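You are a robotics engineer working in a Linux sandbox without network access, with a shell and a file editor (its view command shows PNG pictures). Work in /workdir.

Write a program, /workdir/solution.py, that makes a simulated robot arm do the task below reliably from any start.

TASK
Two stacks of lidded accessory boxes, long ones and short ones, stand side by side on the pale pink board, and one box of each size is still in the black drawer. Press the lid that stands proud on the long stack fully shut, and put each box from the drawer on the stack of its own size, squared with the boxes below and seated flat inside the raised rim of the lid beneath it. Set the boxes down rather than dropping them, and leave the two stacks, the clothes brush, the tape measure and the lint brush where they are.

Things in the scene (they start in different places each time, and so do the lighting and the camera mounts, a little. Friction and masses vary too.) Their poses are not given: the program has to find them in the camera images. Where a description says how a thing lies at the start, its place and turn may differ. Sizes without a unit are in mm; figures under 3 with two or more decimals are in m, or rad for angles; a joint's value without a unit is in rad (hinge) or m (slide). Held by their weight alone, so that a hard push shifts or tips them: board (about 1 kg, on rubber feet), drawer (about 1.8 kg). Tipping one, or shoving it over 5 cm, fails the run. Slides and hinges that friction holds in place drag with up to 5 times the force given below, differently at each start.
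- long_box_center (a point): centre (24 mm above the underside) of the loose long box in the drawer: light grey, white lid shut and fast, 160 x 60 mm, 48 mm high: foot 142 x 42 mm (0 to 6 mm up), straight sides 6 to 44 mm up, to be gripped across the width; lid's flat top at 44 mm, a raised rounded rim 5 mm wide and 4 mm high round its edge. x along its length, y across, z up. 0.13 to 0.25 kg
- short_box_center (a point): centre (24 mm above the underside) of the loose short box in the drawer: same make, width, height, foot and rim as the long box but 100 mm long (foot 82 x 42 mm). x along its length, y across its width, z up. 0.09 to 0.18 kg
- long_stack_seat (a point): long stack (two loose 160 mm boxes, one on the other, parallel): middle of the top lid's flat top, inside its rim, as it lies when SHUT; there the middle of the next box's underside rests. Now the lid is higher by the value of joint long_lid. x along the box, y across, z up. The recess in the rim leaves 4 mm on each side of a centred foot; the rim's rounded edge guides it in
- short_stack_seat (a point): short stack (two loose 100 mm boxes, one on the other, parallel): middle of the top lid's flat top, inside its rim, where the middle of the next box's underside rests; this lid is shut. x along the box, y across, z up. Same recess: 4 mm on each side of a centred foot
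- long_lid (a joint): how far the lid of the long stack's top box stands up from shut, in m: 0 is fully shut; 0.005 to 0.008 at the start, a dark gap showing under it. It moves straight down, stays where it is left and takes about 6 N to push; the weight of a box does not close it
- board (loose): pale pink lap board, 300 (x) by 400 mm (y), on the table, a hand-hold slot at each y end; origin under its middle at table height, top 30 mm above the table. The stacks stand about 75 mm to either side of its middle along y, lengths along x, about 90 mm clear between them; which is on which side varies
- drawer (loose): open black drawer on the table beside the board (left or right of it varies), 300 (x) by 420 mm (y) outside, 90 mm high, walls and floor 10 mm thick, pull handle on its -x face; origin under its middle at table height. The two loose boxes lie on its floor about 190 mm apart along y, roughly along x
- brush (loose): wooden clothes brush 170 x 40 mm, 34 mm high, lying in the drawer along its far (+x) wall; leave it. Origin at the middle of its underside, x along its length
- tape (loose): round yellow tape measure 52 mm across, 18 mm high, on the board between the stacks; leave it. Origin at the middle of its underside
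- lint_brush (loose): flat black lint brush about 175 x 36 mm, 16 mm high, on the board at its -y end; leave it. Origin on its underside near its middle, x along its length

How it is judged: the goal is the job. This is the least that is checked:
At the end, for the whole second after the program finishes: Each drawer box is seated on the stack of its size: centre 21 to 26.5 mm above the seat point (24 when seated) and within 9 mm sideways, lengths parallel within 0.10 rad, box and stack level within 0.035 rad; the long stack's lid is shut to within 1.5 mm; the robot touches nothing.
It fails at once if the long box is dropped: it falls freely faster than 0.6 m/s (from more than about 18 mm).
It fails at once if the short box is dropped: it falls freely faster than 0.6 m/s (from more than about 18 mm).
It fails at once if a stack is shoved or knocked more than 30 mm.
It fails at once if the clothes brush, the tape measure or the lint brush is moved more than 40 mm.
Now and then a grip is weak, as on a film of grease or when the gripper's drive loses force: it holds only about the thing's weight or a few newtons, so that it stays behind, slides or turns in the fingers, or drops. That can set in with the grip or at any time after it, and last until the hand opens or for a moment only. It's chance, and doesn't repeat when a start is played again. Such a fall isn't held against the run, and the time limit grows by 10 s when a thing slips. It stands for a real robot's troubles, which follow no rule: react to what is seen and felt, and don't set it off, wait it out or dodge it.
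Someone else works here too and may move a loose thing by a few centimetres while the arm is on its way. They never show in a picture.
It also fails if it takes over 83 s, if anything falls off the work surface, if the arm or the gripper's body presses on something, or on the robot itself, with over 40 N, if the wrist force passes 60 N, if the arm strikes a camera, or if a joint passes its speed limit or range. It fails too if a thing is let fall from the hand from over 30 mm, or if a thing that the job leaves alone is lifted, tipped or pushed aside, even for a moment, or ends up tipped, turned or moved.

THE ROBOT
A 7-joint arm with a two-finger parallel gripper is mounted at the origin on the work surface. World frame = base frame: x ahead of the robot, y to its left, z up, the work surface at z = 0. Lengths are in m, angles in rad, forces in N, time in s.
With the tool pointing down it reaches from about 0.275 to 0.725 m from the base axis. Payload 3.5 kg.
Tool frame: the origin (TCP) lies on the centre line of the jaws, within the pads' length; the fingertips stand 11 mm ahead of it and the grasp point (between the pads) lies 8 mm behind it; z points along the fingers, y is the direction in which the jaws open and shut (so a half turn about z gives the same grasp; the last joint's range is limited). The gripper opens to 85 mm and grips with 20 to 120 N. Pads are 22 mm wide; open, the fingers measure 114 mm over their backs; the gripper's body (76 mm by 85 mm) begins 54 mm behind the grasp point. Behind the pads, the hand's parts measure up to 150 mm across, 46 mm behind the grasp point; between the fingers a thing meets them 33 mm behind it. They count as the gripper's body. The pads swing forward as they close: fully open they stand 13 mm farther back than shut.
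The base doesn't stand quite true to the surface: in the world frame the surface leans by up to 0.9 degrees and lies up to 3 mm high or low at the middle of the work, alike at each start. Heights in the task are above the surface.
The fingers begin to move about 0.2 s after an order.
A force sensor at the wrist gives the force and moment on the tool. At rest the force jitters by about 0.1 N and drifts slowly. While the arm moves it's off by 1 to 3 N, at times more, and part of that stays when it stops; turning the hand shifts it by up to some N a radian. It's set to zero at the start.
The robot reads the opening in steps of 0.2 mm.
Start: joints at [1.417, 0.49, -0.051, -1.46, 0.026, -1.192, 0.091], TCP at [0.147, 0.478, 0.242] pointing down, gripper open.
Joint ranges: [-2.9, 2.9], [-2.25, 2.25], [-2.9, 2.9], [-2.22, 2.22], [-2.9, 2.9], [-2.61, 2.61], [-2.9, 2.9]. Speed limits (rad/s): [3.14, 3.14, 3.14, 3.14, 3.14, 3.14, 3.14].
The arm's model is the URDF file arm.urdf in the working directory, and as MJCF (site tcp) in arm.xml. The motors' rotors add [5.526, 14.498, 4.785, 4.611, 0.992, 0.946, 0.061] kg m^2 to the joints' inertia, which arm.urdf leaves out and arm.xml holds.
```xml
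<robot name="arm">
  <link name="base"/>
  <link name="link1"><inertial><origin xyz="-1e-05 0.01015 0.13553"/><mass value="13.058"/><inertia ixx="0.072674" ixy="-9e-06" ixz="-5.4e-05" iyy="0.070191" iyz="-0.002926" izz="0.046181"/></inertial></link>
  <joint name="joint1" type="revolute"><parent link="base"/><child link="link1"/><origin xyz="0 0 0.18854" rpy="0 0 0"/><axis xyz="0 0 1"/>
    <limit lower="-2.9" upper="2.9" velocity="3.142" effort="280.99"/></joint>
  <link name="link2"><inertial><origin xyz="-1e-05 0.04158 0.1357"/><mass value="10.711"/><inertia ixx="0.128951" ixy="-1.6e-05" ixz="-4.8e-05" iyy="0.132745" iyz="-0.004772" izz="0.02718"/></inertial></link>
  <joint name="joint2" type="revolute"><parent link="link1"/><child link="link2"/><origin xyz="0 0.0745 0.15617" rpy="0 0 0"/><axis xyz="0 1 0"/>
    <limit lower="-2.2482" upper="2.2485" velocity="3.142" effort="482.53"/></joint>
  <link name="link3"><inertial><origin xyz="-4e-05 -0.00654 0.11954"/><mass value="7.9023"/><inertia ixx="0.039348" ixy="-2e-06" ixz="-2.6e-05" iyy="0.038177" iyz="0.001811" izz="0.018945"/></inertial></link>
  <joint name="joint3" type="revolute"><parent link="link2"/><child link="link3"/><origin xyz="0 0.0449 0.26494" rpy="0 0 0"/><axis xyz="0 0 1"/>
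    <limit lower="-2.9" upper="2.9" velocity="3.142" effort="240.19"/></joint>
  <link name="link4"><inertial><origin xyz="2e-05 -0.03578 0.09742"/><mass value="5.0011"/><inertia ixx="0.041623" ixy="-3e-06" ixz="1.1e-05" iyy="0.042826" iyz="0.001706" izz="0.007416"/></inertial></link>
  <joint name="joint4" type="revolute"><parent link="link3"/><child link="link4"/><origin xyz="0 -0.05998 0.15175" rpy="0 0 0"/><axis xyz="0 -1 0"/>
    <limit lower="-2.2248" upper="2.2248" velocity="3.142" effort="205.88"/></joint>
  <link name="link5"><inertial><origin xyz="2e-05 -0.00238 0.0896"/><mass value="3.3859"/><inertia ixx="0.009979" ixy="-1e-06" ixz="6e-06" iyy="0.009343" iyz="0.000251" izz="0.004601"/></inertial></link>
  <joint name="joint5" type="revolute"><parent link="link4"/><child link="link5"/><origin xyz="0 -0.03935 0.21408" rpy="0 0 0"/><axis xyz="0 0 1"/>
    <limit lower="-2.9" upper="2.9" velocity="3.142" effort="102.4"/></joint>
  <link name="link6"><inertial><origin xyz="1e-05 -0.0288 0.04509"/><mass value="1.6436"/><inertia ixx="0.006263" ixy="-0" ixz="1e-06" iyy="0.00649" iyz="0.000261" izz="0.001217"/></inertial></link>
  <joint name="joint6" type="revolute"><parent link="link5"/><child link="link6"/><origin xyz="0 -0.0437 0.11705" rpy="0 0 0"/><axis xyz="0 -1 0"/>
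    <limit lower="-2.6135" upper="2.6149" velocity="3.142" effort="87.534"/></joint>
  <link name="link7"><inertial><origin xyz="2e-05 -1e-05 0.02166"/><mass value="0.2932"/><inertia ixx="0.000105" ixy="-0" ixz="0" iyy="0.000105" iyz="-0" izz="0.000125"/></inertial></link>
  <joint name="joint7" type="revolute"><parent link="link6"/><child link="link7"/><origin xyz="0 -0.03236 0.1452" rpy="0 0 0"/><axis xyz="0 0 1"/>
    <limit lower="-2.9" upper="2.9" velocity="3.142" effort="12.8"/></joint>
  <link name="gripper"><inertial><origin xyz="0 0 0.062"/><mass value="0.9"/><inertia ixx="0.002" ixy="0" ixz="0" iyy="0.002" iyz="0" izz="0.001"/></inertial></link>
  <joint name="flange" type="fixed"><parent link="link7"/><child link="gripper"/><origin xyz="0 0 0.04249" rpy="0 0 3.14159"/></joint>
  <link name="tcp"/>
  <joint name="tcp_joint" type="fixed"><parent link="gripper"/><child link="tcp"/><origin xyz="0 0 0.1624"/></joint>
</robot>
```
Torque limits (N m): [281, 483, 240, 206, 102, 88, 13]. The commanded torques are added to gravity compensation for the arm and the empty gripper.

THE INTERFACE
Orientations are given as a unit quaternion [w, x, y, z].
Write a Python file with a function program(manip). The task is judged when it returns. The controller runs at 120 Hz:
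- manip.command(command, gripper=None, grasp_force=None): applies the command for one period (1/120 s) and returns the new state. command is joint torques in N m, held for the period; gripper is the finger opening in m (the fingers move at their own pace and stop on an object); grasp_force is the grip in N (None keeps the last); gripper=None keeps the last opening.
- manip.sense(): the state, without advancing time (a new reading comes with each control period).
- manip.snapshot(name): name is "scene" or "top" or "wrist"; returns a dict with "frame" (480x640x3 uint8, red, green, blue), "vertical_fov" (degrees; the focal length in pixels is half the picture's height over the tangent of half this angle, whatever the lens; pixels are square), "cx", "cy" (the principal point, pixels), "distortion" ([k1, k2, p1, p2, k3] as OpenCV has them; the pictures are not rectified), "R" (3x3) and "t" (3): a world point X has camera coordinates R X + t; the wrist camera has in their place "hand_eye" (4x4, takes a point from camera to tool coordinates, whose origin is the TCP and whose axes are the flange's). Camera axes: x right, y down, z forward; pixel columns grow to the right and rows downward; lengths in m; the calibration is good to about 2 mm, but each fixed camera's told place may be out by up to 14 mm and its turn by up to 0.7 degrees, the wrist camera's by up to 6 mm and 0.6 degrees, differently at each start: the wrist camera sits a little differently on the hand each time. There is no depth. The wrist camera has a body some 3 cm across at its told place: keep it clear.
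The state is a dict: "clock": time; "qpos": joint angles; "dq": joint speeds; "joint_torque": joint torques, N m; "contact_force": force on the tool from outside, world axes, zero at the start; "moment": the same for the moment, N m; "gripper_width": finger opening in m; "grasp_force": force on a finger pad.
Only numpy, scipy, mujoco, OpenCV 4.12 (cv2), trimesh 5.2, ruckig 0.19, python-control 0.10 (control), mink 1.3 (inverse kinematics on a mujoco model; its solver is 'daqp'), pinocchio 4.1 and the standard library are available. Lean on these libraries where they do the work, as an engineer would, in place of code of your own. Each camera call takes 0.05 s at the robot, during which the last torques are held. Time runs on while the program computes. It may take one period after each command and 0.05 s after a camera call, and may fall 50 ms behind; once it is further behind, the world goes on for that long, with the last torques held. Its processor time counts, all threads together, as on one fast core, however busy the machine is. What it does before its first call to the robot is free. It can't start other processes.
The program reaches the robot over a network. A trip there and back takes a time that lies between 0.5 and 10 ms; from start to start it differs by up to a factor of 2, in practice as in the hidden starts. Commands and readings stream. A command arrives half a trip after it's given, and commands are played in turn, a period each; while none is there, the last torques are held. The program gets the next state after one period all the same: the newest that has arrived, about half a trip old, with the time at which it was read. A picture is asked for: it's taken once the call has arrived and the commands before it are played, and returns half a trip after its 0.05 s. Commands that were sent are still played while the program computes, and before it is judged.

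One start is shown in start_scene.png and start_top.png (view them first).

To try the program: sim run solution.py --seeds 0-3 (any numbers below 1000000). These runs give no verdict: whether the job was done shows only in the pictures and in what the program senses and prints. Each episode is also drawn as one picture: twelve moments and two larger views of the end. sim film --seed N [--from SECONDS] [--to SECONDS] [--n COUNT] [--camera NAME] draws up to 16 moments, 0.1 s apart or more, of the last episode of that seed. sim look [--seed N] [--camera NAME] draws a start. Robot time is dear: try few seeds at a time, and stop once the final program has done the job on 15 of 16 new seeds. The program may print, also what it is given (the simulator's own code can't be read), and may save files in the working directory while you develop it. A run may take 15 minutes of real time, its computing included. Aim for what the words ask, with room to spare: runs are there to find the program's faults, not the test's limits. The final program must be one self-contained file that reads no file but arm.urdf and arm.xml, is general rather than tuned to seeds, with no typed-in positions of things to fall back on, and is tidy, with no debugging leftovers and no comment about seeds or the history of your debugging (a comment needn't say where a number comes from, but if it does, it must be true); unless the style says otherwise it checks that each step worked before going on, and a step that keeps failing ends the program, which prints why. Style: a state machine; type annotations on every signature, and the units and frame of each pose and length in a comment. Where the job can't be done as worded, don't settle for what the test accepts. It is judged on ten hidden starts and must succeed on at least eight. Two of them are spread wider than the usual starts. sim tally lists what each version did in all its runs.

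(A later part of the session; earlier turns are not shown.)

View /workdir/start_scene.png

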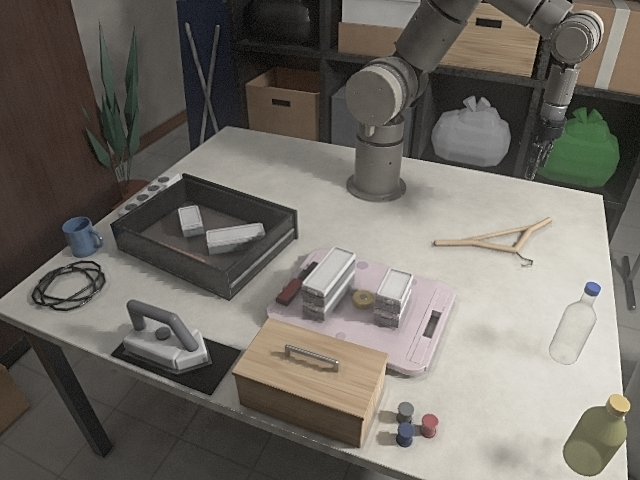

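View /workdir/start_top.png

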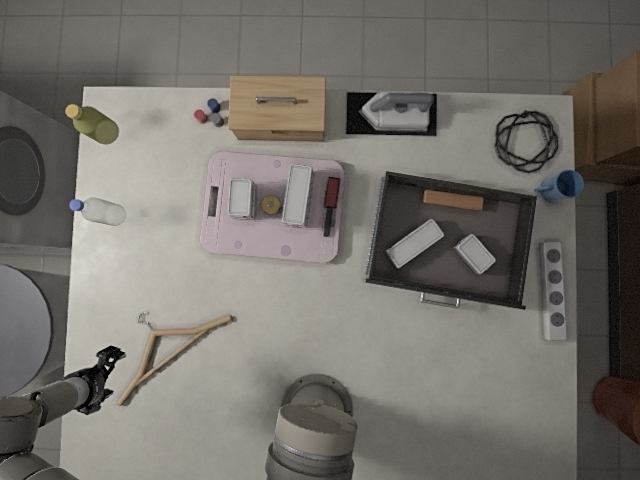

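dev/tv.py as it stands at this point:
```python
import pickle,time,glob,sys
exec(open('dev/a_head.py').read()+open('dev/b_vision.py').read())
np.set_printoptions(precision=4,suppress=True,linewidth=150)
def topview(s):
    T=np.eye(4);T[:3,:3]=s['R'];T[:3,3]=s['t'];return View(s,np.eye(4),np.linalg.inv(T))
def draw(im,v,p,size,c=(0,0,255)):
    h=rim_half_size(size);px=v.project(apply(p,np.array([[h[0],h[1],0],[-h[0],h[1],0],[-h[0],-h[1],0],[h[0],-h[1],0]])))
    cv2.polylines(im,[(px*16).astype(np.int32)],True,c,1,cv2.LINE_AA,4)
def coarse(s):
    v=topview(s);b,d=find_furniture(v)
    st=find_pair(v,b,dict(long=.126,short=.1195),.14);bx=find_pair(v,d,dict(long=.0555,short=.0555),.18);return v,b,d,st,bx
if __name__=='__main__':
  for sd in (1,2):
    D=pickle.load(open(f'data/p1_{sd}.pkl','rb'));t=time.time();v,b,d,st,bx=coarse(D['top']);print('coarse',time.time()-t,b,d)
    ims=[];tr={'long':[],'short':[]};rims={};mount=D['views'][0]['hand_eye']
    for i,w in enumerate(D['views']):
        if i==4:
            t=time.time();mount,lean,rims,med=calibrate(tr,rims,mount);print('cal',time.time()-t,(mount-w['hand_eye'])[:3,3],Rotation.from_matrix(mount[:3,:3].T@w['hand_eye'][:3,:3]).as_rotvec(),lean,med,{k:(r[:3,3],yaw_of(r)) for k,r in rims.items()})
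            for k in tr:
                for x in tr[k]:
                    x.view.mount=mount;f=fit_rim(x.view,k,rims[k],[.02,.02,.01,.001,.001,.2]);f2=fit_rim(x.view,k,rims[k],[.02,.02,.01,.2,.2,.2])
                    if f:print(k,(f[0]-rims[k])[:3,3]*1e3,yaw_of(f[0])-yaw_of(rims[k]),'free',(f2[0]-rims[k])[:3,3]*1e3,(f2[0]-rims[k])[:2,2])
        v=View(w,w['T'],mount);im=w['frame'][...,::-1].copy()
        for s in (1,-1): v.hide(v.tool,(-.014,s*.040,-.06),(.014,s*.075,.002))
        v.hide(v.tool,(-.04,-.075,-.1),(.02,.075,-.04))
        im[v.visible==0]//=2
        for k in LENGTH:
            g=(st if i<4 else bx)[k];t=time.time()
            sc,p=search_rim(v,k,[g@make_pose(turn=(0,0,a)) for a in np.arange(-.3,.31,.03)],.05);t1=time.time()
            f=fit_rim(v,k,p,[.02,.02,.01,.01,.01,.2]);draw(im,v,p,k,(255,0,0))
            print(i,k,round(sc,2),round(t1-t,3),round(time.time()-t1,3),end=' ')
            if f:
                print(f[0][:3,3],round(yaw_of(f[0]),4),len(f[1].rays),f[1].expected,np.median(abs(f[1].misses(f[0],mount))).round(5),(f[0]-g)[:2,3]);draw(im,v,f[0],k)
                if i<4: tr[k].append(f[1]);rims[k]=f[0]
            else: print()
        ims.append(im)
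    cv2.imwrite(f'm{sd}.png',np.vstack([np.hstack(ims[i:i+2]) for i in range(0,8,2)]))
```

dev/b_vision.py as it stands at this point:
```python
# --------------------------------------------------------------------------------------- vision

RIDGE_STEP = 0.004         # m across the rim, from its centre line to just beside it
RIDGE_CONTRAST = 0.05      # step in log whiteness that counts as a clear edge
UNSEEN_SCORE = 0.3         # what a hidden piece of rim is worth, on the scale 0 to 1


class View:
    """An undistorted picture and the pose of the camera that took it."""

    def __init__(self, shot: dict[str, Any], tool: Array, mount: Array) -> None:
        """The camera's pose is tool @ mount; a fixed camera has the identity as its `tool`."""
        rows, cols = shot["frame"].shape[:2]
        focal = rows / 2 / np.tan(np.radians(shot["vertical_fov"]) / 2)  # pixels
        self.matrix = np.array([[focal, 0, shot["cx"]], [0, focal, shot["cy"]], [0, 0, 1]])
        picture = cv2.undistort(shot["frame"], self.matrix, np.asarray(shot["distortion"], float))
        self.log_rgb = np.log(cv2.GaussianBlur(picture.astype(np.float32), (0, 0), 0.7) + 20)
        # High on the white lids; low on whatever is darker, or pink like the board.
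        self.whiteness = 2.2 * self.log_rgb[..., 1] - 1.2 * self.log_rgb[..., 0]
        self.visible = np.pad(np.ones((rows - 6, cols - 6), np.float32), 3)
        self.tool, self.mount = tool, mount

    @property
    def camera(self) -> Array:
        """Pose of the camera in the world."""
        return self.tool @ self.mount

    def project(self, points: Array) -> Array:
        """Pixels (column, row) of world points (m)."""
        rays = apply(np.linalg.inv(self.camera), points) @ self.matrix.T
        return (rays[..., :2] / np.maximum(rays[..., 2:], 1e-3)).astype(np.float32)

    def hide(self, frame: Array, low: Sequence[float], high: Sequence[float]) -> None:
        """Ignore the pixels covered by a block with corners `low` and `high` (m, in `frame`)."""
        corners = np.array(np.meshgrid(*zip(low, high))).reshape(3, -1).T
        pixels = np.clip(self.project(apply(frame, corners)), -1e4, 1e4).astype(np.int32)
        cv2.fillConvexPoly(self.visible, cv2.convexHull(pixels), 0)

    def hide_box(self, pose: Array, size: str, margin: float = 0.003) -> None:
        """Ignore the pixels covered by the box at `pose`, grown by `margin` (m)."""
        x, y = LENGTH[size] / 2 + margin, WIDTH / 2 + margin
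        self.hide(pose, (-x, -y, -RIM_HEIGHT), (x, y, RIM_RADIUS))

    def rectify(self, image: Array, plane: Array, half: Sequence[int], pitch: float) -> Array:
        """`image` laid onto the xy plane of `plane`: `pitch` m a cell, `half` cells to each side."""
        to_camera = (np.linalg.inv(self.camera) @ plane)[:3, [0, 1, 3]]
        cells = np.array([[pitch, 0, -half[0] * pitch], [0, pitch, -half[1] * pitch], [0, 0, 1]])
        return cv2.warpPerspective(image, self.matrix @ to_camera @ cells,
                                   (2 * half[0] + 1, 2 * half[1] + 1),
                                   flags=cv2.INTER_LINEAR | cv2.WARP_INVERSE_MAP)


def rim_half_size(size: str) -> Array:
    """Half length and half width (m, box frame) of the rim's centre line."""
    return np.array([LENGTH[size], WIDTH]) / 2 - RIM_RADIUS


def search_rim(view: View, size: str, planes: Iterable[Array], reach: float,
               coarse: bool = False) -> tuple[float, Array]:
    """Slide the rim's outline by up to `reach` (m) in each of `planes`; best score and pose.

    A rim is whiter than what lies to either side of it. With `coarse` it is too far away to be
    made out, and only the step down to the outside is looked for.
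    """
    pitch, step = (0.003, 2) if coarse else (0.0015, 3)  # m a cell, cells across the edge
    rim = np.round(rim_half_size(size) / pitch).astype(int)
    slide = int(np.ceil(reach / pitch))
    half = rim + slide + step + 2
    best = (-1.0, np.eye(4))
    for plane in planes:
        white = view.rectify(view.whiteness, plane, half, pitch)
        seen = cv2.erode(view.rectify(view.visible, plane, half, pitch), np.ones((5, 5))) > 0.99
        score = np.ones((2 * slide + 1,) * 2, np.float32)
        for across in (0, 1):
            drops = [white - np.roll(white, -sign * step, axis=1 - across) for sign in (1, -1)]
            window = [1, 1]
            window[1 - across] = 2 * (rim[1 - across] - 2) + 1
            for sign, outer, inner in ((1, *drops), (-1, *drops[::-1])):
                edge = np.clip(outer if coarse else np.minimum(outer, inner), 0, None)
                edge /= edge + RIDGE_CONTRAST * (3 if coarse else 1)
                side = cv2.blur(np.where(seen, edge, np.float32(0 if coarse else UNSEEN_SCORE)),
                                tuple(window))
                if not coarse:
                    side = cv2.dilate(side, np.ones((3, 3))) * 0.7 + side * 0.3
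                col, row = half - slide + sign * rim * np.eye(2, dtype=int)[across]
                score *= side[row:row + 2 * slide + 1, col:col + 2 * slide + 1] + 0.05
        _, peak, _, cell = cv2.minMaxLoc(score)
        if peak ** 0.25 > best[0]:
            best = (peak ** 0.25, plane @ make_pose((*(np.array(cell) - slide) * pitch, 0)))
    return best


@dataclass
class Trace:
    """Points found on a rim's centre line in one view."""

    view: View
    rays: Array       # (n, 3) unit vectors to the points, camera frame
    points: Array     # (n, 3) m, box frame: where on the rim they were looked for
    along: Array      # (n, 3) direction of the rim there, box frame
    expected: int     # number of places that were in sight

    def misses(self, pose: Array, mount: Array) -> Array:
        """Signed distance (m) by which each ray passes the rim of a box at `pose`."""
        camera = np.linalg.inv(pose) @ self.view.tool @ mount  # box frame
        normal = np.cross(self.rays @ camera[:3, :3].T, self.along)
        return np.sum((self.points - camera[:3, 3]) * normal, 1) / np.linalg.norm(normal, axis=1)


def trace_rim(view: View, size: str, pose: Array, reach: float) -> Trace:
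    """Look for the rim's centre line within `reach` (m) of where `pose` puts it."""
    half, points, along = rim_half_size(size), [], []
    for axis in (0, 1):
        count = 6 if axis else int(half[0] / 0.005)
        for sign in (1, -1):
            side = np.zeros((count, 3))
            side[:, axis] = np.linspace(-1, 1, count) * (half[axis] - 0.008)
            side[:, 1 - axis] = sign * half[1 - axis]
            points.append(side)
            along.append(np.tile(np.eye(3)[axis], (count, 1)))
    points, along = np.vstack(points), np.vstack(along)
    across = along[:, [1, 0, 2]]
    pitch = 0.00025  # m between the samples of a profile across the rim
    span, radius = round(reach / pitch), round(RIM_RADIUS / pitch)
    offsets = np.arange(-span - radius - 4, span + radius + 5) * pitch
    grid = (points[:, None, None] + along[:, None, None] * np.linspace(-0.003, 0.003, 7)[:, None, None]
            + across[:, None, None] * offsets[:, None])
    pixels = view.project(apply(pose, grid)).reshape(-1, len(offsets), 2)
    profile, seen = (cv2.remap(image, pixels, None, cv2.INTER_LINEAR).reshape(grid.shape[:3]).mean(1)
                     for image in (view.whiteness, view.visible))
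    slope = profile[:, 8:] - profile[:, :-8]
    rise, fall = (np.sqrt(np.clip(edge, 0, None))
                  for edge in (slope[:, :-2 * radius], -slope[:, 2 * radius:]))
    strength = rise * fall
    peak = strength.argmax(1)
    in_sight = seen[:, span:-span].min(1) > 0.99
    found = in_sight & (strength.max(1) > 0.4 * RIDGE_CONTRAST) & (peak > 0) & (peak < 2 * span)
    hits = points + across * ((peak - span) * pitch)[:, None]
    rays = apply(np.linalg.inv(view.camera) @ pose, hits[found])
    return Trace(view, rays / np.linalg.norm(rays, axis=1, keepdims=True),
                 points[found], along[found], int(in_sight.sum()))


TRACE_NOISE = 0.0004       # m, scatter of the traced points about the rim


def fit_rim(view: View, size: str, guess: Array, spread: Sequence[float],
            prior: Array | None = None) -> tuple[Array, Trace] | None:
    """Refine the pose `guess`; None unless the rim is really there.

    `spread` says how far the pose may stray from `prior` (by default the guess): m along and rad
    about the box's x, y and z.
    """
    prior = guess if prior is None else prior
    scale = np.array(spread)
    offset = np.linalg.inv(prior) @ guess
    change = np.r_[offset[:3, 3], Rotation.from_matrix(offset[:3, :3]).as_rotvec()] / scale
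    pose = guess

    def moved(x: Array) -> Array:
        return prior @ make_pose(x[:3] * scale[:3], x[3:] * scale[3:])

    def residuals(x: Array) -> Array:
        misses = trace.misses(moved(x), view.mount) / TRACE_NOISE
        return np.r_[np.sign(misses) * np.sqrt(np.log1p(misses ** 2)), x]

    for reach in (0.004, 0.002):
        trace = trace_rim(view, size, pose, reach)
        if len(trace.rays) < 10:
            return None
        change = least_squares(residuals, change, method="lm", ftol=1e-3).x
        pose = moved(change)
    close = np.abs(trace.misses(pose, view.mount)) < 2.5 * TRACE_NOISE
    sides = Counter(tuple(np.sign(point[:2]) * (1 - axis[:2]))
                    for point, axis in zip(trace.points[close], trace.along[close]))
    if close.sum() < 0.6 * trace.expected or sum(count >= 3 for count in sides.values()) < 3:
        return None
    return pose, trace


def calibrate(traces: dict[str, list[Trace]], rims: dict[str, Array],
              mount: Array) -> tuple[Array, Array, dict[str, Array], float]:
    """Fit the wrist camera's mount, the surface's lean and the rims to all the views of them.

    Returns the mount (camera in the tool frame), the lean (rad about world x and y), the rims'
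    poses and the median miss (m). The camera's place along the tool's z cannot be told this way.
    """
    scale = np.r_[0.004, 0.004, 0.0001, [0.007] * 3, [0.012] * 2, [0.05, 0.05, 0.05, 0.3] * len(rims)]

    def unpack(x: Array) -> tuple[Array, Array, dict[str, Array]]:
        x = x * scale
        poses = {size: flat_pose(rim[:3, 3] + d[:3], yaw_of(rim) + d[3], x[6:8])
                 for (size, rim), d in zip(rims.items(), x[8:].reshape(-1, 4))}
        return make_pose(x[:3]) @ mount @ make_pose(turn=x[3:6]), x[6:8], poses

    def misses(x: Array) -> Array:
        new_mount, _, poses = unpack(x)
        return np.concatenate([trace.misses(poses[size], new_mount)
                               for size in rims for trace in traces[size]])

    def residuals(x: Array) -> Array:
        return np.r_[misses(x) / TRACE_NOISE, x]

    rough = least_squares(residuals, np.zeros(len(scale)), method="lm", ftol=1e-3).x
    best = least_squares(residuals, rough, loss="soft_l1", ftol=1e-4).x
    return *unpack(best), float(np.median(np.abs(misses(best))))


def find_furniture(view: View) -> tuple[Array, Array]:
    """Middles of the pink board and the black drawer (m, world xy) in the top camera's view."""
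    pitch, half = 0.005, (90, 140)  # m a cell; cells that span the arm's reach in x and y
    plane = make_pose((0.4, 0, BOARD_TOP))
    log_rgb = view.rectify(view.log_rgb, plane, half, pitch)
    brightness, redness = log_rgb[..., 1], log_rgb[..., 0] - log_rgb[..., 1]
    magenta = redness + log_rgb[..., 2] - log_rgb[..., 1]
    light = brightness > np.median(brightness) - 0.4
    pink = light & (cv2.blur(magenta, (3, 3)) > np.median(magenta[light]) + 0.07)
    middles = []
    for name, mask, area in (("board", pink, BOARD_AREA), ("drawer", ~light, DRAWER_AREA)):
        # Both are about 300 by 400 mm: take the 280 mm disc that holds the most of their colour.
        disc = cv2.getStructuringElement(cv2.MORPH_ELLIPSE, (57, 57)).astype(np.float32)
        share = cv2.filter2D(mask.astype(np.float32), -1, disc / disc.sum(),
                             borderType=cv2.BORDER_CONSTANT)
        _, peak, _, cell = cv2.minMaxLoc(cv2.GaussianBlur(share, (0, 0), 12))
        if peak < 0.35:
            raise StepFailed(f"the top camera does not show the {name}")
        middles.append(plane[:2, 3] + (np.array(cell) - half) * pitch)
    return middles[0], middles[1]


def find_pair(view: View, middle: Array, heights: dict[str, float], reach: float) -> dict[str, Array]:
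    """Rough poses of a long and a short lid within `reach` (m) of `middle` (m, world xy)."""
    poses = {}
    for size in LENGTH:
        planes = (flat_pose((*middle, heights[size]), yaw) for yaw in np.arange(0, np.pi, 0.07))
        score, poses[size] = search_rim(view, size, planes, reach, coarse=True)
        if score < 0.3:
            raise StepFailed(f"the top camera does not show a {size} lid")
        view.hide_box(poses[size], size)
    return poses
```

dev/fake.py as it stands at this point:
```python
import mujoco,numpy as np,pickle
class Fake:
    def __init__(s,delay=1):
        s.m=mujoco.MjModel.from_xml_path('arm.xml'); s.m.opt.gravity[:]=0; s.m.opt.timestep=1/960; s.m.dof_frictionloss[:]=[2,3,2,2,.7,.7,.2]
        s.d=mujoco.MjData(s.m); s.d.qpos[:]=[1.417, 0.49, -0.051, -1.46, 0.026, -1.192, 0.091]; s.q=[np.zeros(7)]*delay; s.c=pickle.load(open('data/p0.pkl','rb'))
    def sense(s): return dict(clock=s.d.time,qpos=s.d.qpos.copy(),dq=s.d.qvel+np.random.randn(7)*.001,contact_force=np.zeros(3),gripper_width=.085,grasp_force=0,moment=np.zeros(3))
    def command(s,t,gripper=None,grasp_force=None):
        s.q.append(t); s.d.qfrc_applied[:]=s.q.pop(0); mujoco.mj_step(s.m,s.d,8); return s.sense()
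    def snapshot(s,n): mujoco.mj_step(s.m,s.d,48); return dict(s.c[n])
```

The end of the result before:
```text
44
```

```bash
cd /workdir; python3 - <<'E'
s=open('dev/b_vision.py').read()
s=s.replace('''    def residuals(x: Array) -> Array:
        misses = trace.misses(moved(x), view.mount) / TRACE_NOISE
        return np.r_[np.sign(misses) * np.sqrt(np.log1p(misses ** 2)), x]
''','''    def misses(x: Array) -> Array:
        return trace.misses(moved(x), view.mount)
''').replace('change = least_squares(residuals, change, method="lm", ftol=1e-3).x','change = robust_fit(misses, change)')
s=s.replace('''    def residuals(x: Array) -> Array:
        return np.r_[misses(x) / TRACE_NOISE, x]

    rough = least_squares(residuals, np.zeros(len(scale)), method="lm", ftol=1e-3).x
    best = least_squares(residuals, rough, loss="soft_l1", ftol=1e-4).x
''','''    best = robust_fit(misses, np.zeros(len(scale)))
''')
s=s.replace('''def fit_rim(''','''def robust_fit(misses: Callable[[Array], Array], start: Array) -> Array:
    """Parameters, each expected within about +-1, that make `misses` (m) small but for outliers."""
    def residuals(step: Array) -> Array:
        return np.r_[misses(start + step) / TRACE_NOISE, start + step]

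    return start + least_squares(residuals, np.zeros(len(start)), loss="soft_l1", ftol=1e-4).x


def fit_rim(''')
open('dev/b_vision.py','w').write(s)
E
OMP_NUM_THREADS=1 python3 dev/tv.py
cat > dev/tc.py <<'E'
import sys;sys.path.insert(0,'dev')
from tv import *
s=pickle.load(open('data/p0.pkl','rb'))['top'];ims=[]
for i in list(range(1,7))+list(range(8,42)):
    im=cv2.imread(f'pics/look_{i}.png');s['frame']=im[...,::-1].copy()
    try:
        v,b,d,st,bx=coarse(s)
        for P in (st,bx):
            for k in P: draw(im,v,P[k],k,(0,0,255) if k=='long' else (255,0,0))
        for c in (b,d): cv2.circle(im,v.project(np.r_[c,.03]).astype(int),3,(0,255,0),-1)
    except StepFailed as e: print(i,e)
    ims.append(im[120:380,110:560])
cv2.imwrite('m.png',np.vstack([np.hstack(ims[i:i+5]) for i in range(0,40,5)]))
E
python3 dev/tc.py
```

View /workdir/m.png

```text
coarse 0.5102031230926514 [0.345 0.285] [ 0.5   -0.185]
0 long 0.51 0.056 0.045 
0 short 0.75 0.053 0.039 [0.326  0.2883 0.1284] 0.3651 30 30 0.00038 [ 0.0036 -0.0236]
1 long 0.72 0.057 0.03 [0.4163 0.1676 0.1312] 0.3967 42 42 0.0002 [ 0.0032 -0.0164]
1 short 0.74 0.035 0.028 [0.3259 0.2941 0.1287] 0.3617 30 30 0.00023 [ 0.0035 -0.0178]
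2 long 0.56 0.038 0.032 [0.4227 0.1698 0.1324] 0.3963 26 26 8e-05 [ 0.0096 -0.0142]
2 short 0.74 0.036 0.034 [0.3319 0.2951 0.1273] 0.3654 30 30 0.0002 [ 0.0095 -0.0168]
3 long 0.52 0.041 0.027 
3 short 0.72 0.035 0.031 [0.3257 0.294  0.1275] 0.3616 30 30 0.00015 [ 0.0033 -0.0179]
cal 0.24029922485351562 [ 0.0016  0.0036 -0.    ] [ 0.0006 -0.0034  0.0004] [ 0.0285 -0.002 ] 0.00026897768853571444 {'short': (array([0.3294, 0.2912, 0.1277]), 0.3647491636178861), 'long': (array([0.4202, 0.1656, 0.1337]), 0.4016703028137368)}
long [-0.2634 -0.5743 -0.9823] 0.0009057706073314353 free [ 0.048  -0.872  -2.5188] [-0.0022  0.049 ]
long [0.9974 1.102  4.9246] -0.005749815634171818 free [ 1.3622  0.8064 -0.3229] [0.1048 0.0256]
short [0.1105 0.1785 0.8261] -8.237879695838224e-06 free [0.9112 0.4777 0.1184] [0.084  0.0297]
short [ 0.258  -0.0831  0.9989] -0.0031986081778068165 free [ 0.116  -0.1754  0.7824] [ 0.0019 -0.024 ]
short [ 1.2159 -1.0977  2.8481] -0.0011641568994128493 free [ 0.0949 -0.1755 -0.8948] [ 0.0342 -0.0664]
short [-0.0865  0.0312 -0.333 ] -0.0015429262461119087 free [-0.1459 -0.1169 -0.2986] [-0.0027 -0.0332]
4 long 0.57 0.05 0.032 [ 0.5407 -0.3155  0.0574] 0.8098 28 28 5e-05 [ 0.0112 -0.0195]
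4 short 0.84 0.037 0.024 [ 0.5524 -0.1007  0.0602] 2.7976 30 30 4e-05 [ 0.0096 -0.0183]
5 long 0.47 0.062 0.041 
5 short 0.84 0.045 0.023 [ 0.5525 -0.1004  0.0592] 2.7999 30 30 6e-05 [ 0.0097 -0.018 ]
6 long 0.79 0.06 0.033 [ 0.5399 -0.3177  0.0572] 0.8099 42 42 0.00043 [ 0.0105 -0.0218]
6 short 0.59 0.041 0.026 [ 0.5515 -0.103   0.0598] 2.79 20 20 1e-05 [ 0.0087 -0.0206]
7 long 0.8 0.05 0.042 [ 0.5397 -0.3178  0.0565] 0.8095 42 42 0.00035 [ 0.0103 -0.0218]
7 short 0.36 0.036 0.002 
coarse 0.38702392578125 [ 0.535 -0.185] [0.54 0.16]
0 long 0.75 0.045 0.036 [ 0.5446 -0.3346  0.127 ] 3.1242 37 37 0.00011 [-0.0146 -0.0068]
0 short 0.81 0.043 0.033 [ 0.541  -0.1873  0.1193] 0.0544 30 30 8e-05 [-0.0147 -0.0068]
1 long 0.79 0.049 0.027 [ 0.5418 -0.3324  0.1269] 3.1213 42 42 6e-05 [-0.0175 -0.0047]
1 short 0.77 0.043 0.024 [ 0.5382 -0.1836  0.1196] 0.048 29 30 0.00013 [-0.0175 -0.0031]
2 long 0.8 0.038 0.038 [ 0.5457 -0.3286  0.1274] 3.1139 40 40 0.00043 [-0.0135 -0.0008]
2 short 0.77 0.033 0.023 [ 0.5411 -0.1804  0.1201] 0.0494 30 30 5e-05 [-0.0147  0.0002]
3 long 0.64 0.041 0.023 [ 0.543  -0.3316  0.128 ] 3.1206 33 33 3e-05 [-0.0162 -0.0038]
3 short 0.72 0.035 0.029 [ 0.5383 -0.1834  0.1189] 0.0472 25 25 5e-05 [-0.0175 -0.0029]
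cal 0.26030731201171875 [ 0.0018 -0.0003  0.    ] [-0.0041  0.0042  0.0011] [-0.0329 -0.0029] 0.00023782194945739445 {'long': (array([ 0.5451, -0.332 ,  0.126 ]), 3.1198612527356637), 'short': (array([ 0.5416, -0.184 ,  0.1203]), 0.05061110751500637)}
long [0.0627 1.1143 1.2988] 0.001547388679745243 free [-0.3063  0.7474  0.427 ] [-0.0087  0.0787]
long [ 0.0073 -0.2477 -0.0772] -0.0001633834919934074 free [-0.0937 -0.2154  0.4815] [-0.0104 -0.0232]
long [0.0676 0.1983 0.3609] -0.00024285440534210778 free [2.1899 0.5027 2.7972] [0.102  0.0349]
long [-0.0483  0.064  -0.0331] 0.00039532726960755937 free [-0.1878  0.3078  1.1772] [-0.0196 -0.0232]
short [-0.0294 -0.125   0.1314] 0.002661340475241872 free [-0.1037 -0.1021 -0.394 ] [ 0.007  -0.0191]
short [ 0.0299  0.2164 -0.1508] -0.0002273802249366727 free [ 0.2862  1.3534 -2.5915] [ 0.108  -0.0629]
short [ 0.1525 -0.0789  0.3275] -0.0009437780668487689 free [ 0.316   0.1392 -0.2364] [ 0.0119 -0.0172]
short [-0.3419  0.216  -0.7122] -0.001774845540638087 free [-0.3518  0.639  -1.5418] [ 0.0169 -0.0198]
4 long 0.48 0.04 0.026 [0.5185 0.318  0.0618] 0.9476 27 27 5e-05 [-0.0129 -0.0067]
4 short 0.83 0.035 0.027 [0.5169 0.1124 0.0617] 0.0323 30 30 4e-05 [-0.0141 -0.0048]
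5 long 0.42 0.039 0.003 
5 short 0.82 0.034 0.026 [0.5165 0.1124 0.0601] 0.0316 30 30 5e-05 [-0.0145 -0.0049]
6 long 0.76 0.041 0.035 [0.5174 0.3198 0.0632] 0.9531 42 42 0.00025 [-0.0139 -0.0049]
6 short 0.53 0.035 0.024 [0.5163 0.113  0.0575] 0.0198 14 14 0.00014 [-0.0147 -0.0043]
7 long 0.76 0.041 0.032 [0.5168 0.3194 0.0615] 0.9545 42 42 0.00025 [-0.0145 -0.0054]
7 short 0.35 0.033 0.002 
4 the top camera does not show the board
18 the top camera does not show a short lid
20 the top camera does not show the board
24 the top camera does not show the drawer
26 the top camera does not show the board
```

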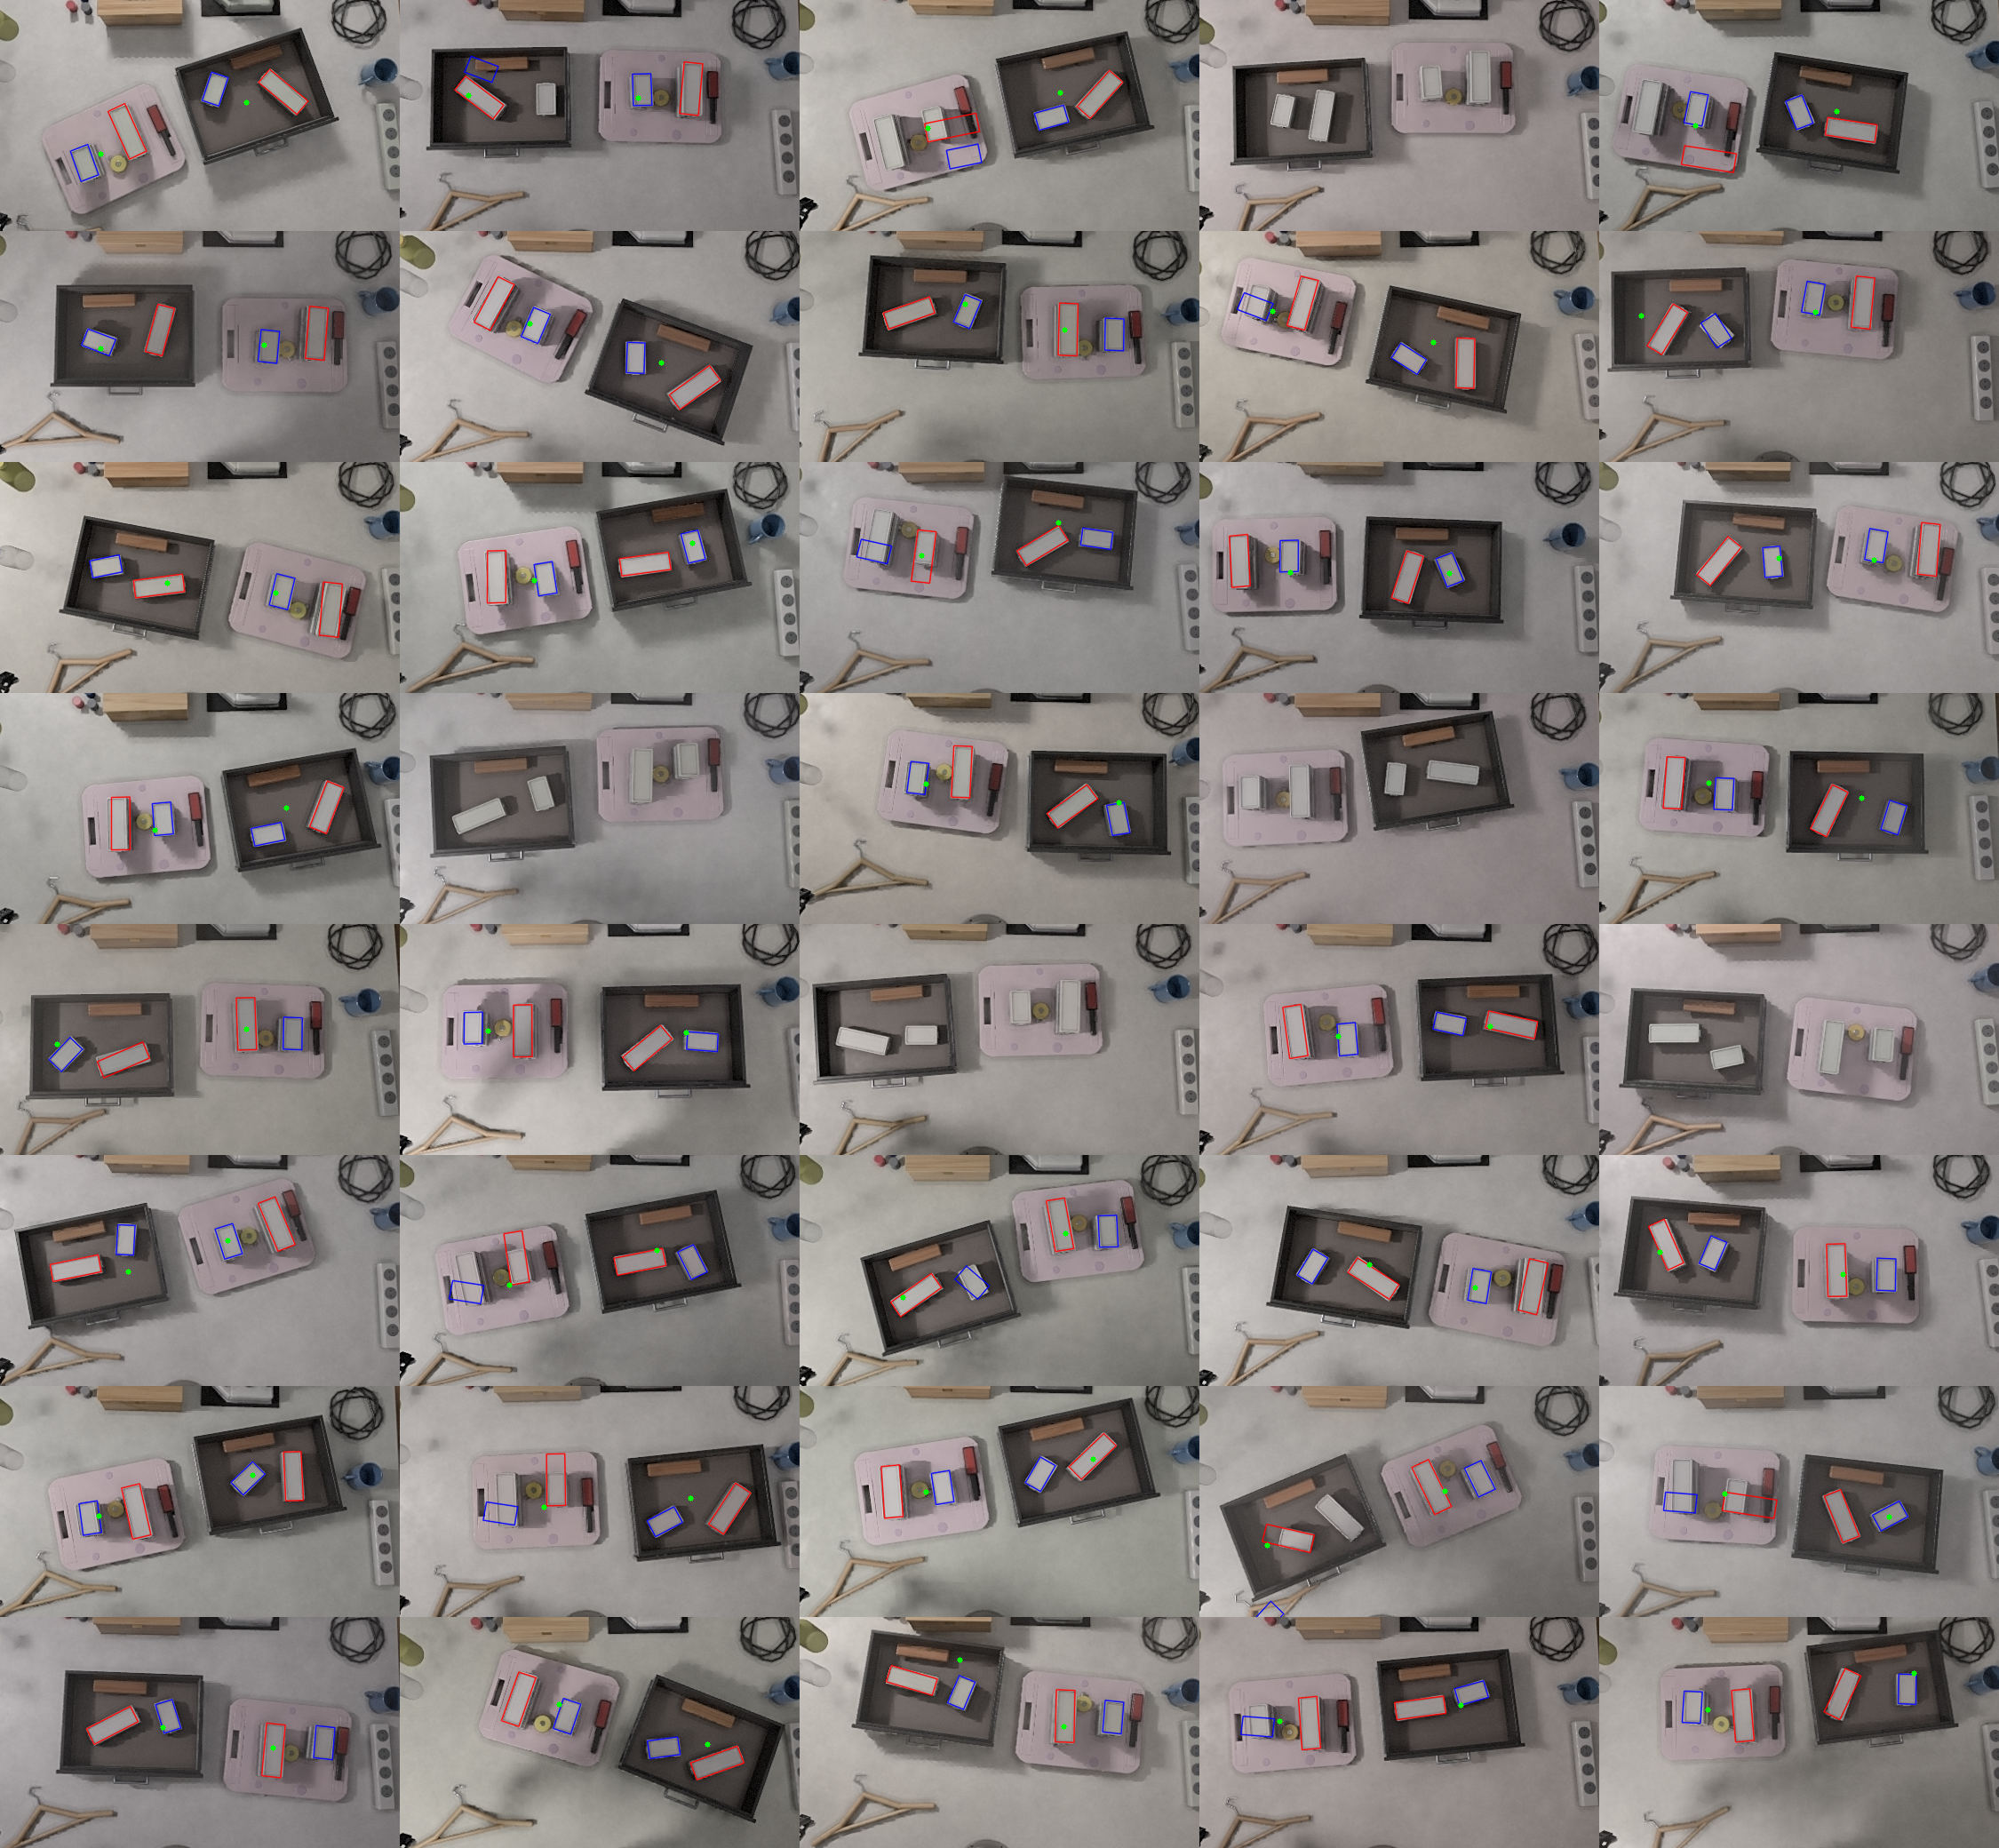

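```bash
cd /workdir; cat > dev/tg.py <<'E'
import sys;sys.path.insert(0,'dev')
from tv import *
import matplotlib;matplotlib.use('Agg');import matplotlib.pyplot as P
G={1:dict(sl=(.4202,.1656,.1337,.40),ss=(.3294,.2912,.1277,.365),bl=(.5399,-.3177,.0572,.81),bs=(.5525,-.1004,.0592,2.8)),2:dict(sl=(.5451,-.332,.126,3.12),ss=(.5416,-.184,.12,.05),bl=(.5174,.3198,.062,.953),bs=(.5165,.1124,.06,.032))}
rows=[]
for sd in (1,2):
    D=pickle.load(open(f'data/p1_{sd}.pkl','rb'));T=[];m0=D['views'][0]['hand_eye'];keys=list(G[sd])
    for i,w in enumerate(D['views']):
        v=View(w,w['T'],m0)
        for s in (1,-1): v.hide(v.tool,(-.014,s*.040,-.06),(.014,s*.075,.002))
        for j,k in enumerate(keys):
            if (k[0]=='s')!=(i<4):continue
            size='long' if k[1]=='l' else 'short';g=flat_pose(G[sd][k][:3],G[sd][k][3])
            sc,p=search_rim(v,size,[g@make_pose(turn=(0,0,a)) for a in (-.03,0,.03)],.012);f=fit_rim(v,size,p,[.02,.02,.01,.01,.01,.2])
            if f:
                T.append((i,j,f[1]))
                if i<4:
                    r=v.rectify(w['frame'],f[0],(360,170),.00025);h=(rim_half_size(size)*4000).astype(int)
                    for c in ((360-h[0],170-h[1]),(360+h[0],170+h[1])):cv2.drawMarker(r,[int(c[0]),int(c[1])],(255,0,0),cv2.MARKER_CROSS,120)
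                    rows.append(r[...,::-1])
    def res(x,pr=False):
        mt=make_pose((x[0],x[1],0))@m0@make_pose(turn=x[2:5]);out=[]
        for i,j,t in T:
            g=np.array(G[sd][keys[j]])+x[10+4*j:14+4*j];p=flat_pose(g[:3],g[3],x[5:7])
            pts=t.points+np.sign(t.points)*(1-t.along)*np.r_[x[7:9],0]
            r=Trace(t.view,t.rays*[1+x[9],1+x[9],1],pts,t.along,0).misses(p,mt);out.append(r/.0003)
            if pr:
                r=r*np.sign(np.sum(np.cross([0,0,-1],t.along)*t.points,1))*-1
                print(i,keys[j],[round(float(np.median(r[m])*1e3),2) if m.sum() else None for a in (0,1) for s in (1,-1) for m in [(t.along[:,a]==0)&(t.points[:,a]*s>0)]])
        return np.r_[np.concatenate(out),x[9]*FS]
    for FS in (1e6,1):
        x=least_squares(res,np.zeros(26),loss='soft_l1',x_scale=.003).x;print(sd,x[:10],[np.array(G[sd][k])+x[10+4*j:14+4*j] for j,k in enumerate(keys)],np.median(abs(res(x)))*.3)
    res(x,True)
n=len(rows)//3*3;cv2.imwrite('m.png',np.vstack([np.hstack(rows[i:i+3]) for i in range(0,n,3)]))
E
python3 dev/tg.py
```

View /workdir/m.png

```text
1 [0.0013 0.0045 0.0025 0.001  0.0031 0.0168 0.0193 0.0004 0.0006 0.    ] [array([0.4208, 0.1642, 0.1303, 0.3892]), array([0.3292, 0.292 , 0.124 , 0.3647]), array([ 0.54  , -0.3181,  0.0539,  0.806 ]), array([ 0.5527, -0.1011,  0.0561,  2.7956])] 0.16114212598158453
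1 [0.0011 0.0044 0.0021 0.0011 0.0033 0.017  0.0195 0.0004 0.0006 0.0032] [array([0.4208, 0.1642, 0.1312, 0.3892]), array([0.3293, 0.292 , 0.1247, 0.3644]), array([ 0.54  , -0.3181,  0.0547,  0.806 ]), array([ 0.5527, -0.1011,  0.057 ,  2.7954])] 0.15196101890742433
0 sl [None, -0.08, -0.23, 0.08]
0 ss [0.06, -0.0, 0.19, -0.24]
1 sl [-0.25, -0.39, -0.04, -0.07]
1 ss [0.05, -0.03, 0.09, 0.11]
2 sl [-0.68, 0.32, 0.17, 0.16]
2 ss [0.02, 0.02, -0.02, 0.75]
3 ss [-0.16, -0.09, 0.21, 0.1]
4 bl [0.38, None, 0.07, 0.06]
4 bs [0.21, -0.0, -0.08, -0.26]
5 bs [0.09, 0.07, -0.29, -0.18]
6 bl [-0.15, 0.18, 0.09, 0.22]
6 bs [None, -0.05, -0.58, -0.16]
7 bl [-0.05, -0.08, 0.06, 0.04]
2 [ 0.0032 -0.      0.0013 -0.0043 -0.0035 -0.015   0.0093  0.0006  0.0005  0.    ] [array([ 0.5456, -0.3332,  0.1233,  3.1203]), array([ 0.5414, -0.1829,  0.1167,  0.0544]), array([0.5173, 0.3202, 0.0581, 0.9595]), array([0.5165, 0.1125, 0.0568, 0.0336])] 0.20055226490532024
2 [ 0.0029  0.0001  0.0016 -0.0046 -0.0035 -0.015   0.0097  0.0006  0.0005  0.0043] [array([ 0.5456, -0.3332,  0.1242,  3.1201]), array([ 0.5414, -0.1828,  0.1176,  0.0543]), array([0.5173, 0.3202, 0.0592, 0.9594]), array([0.5166, 0.1124, 0.0579, 0.0331])] 0.1951832874553671
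0 sl [0.18, 0.08, 0.25, 1.34]
0 ss [-0.09, -0.01, -0.36, 0.06]
1 sl [-0.01, 0.06, -0.04, -0.35]
1 ss [-0.03, -0.18, 0.14, -0.21]
2 sl [-0.03, -0.02, 0.18, 0.68]
2 ss [0.14, -0.11, -0.24, -0.03]
3 sl [-0.02, None, 0.07, -0.17]
3 ss [-0.27, 0.05, -0.15, -0.18]
4 bl [None, -0.04, -0.12, -0.01]
4 bs [0.14, 0.26, -0.08, -0.04]
5 bs [0.29, 0.12, -0.16, -0.19]
6 bl [-0.13, -0.0, 0.23, 0.24]
6 bs [0.68, None, -1.05, -0.19]
7 bl [-0.46, -0.17, 0.18, 0.09]
```

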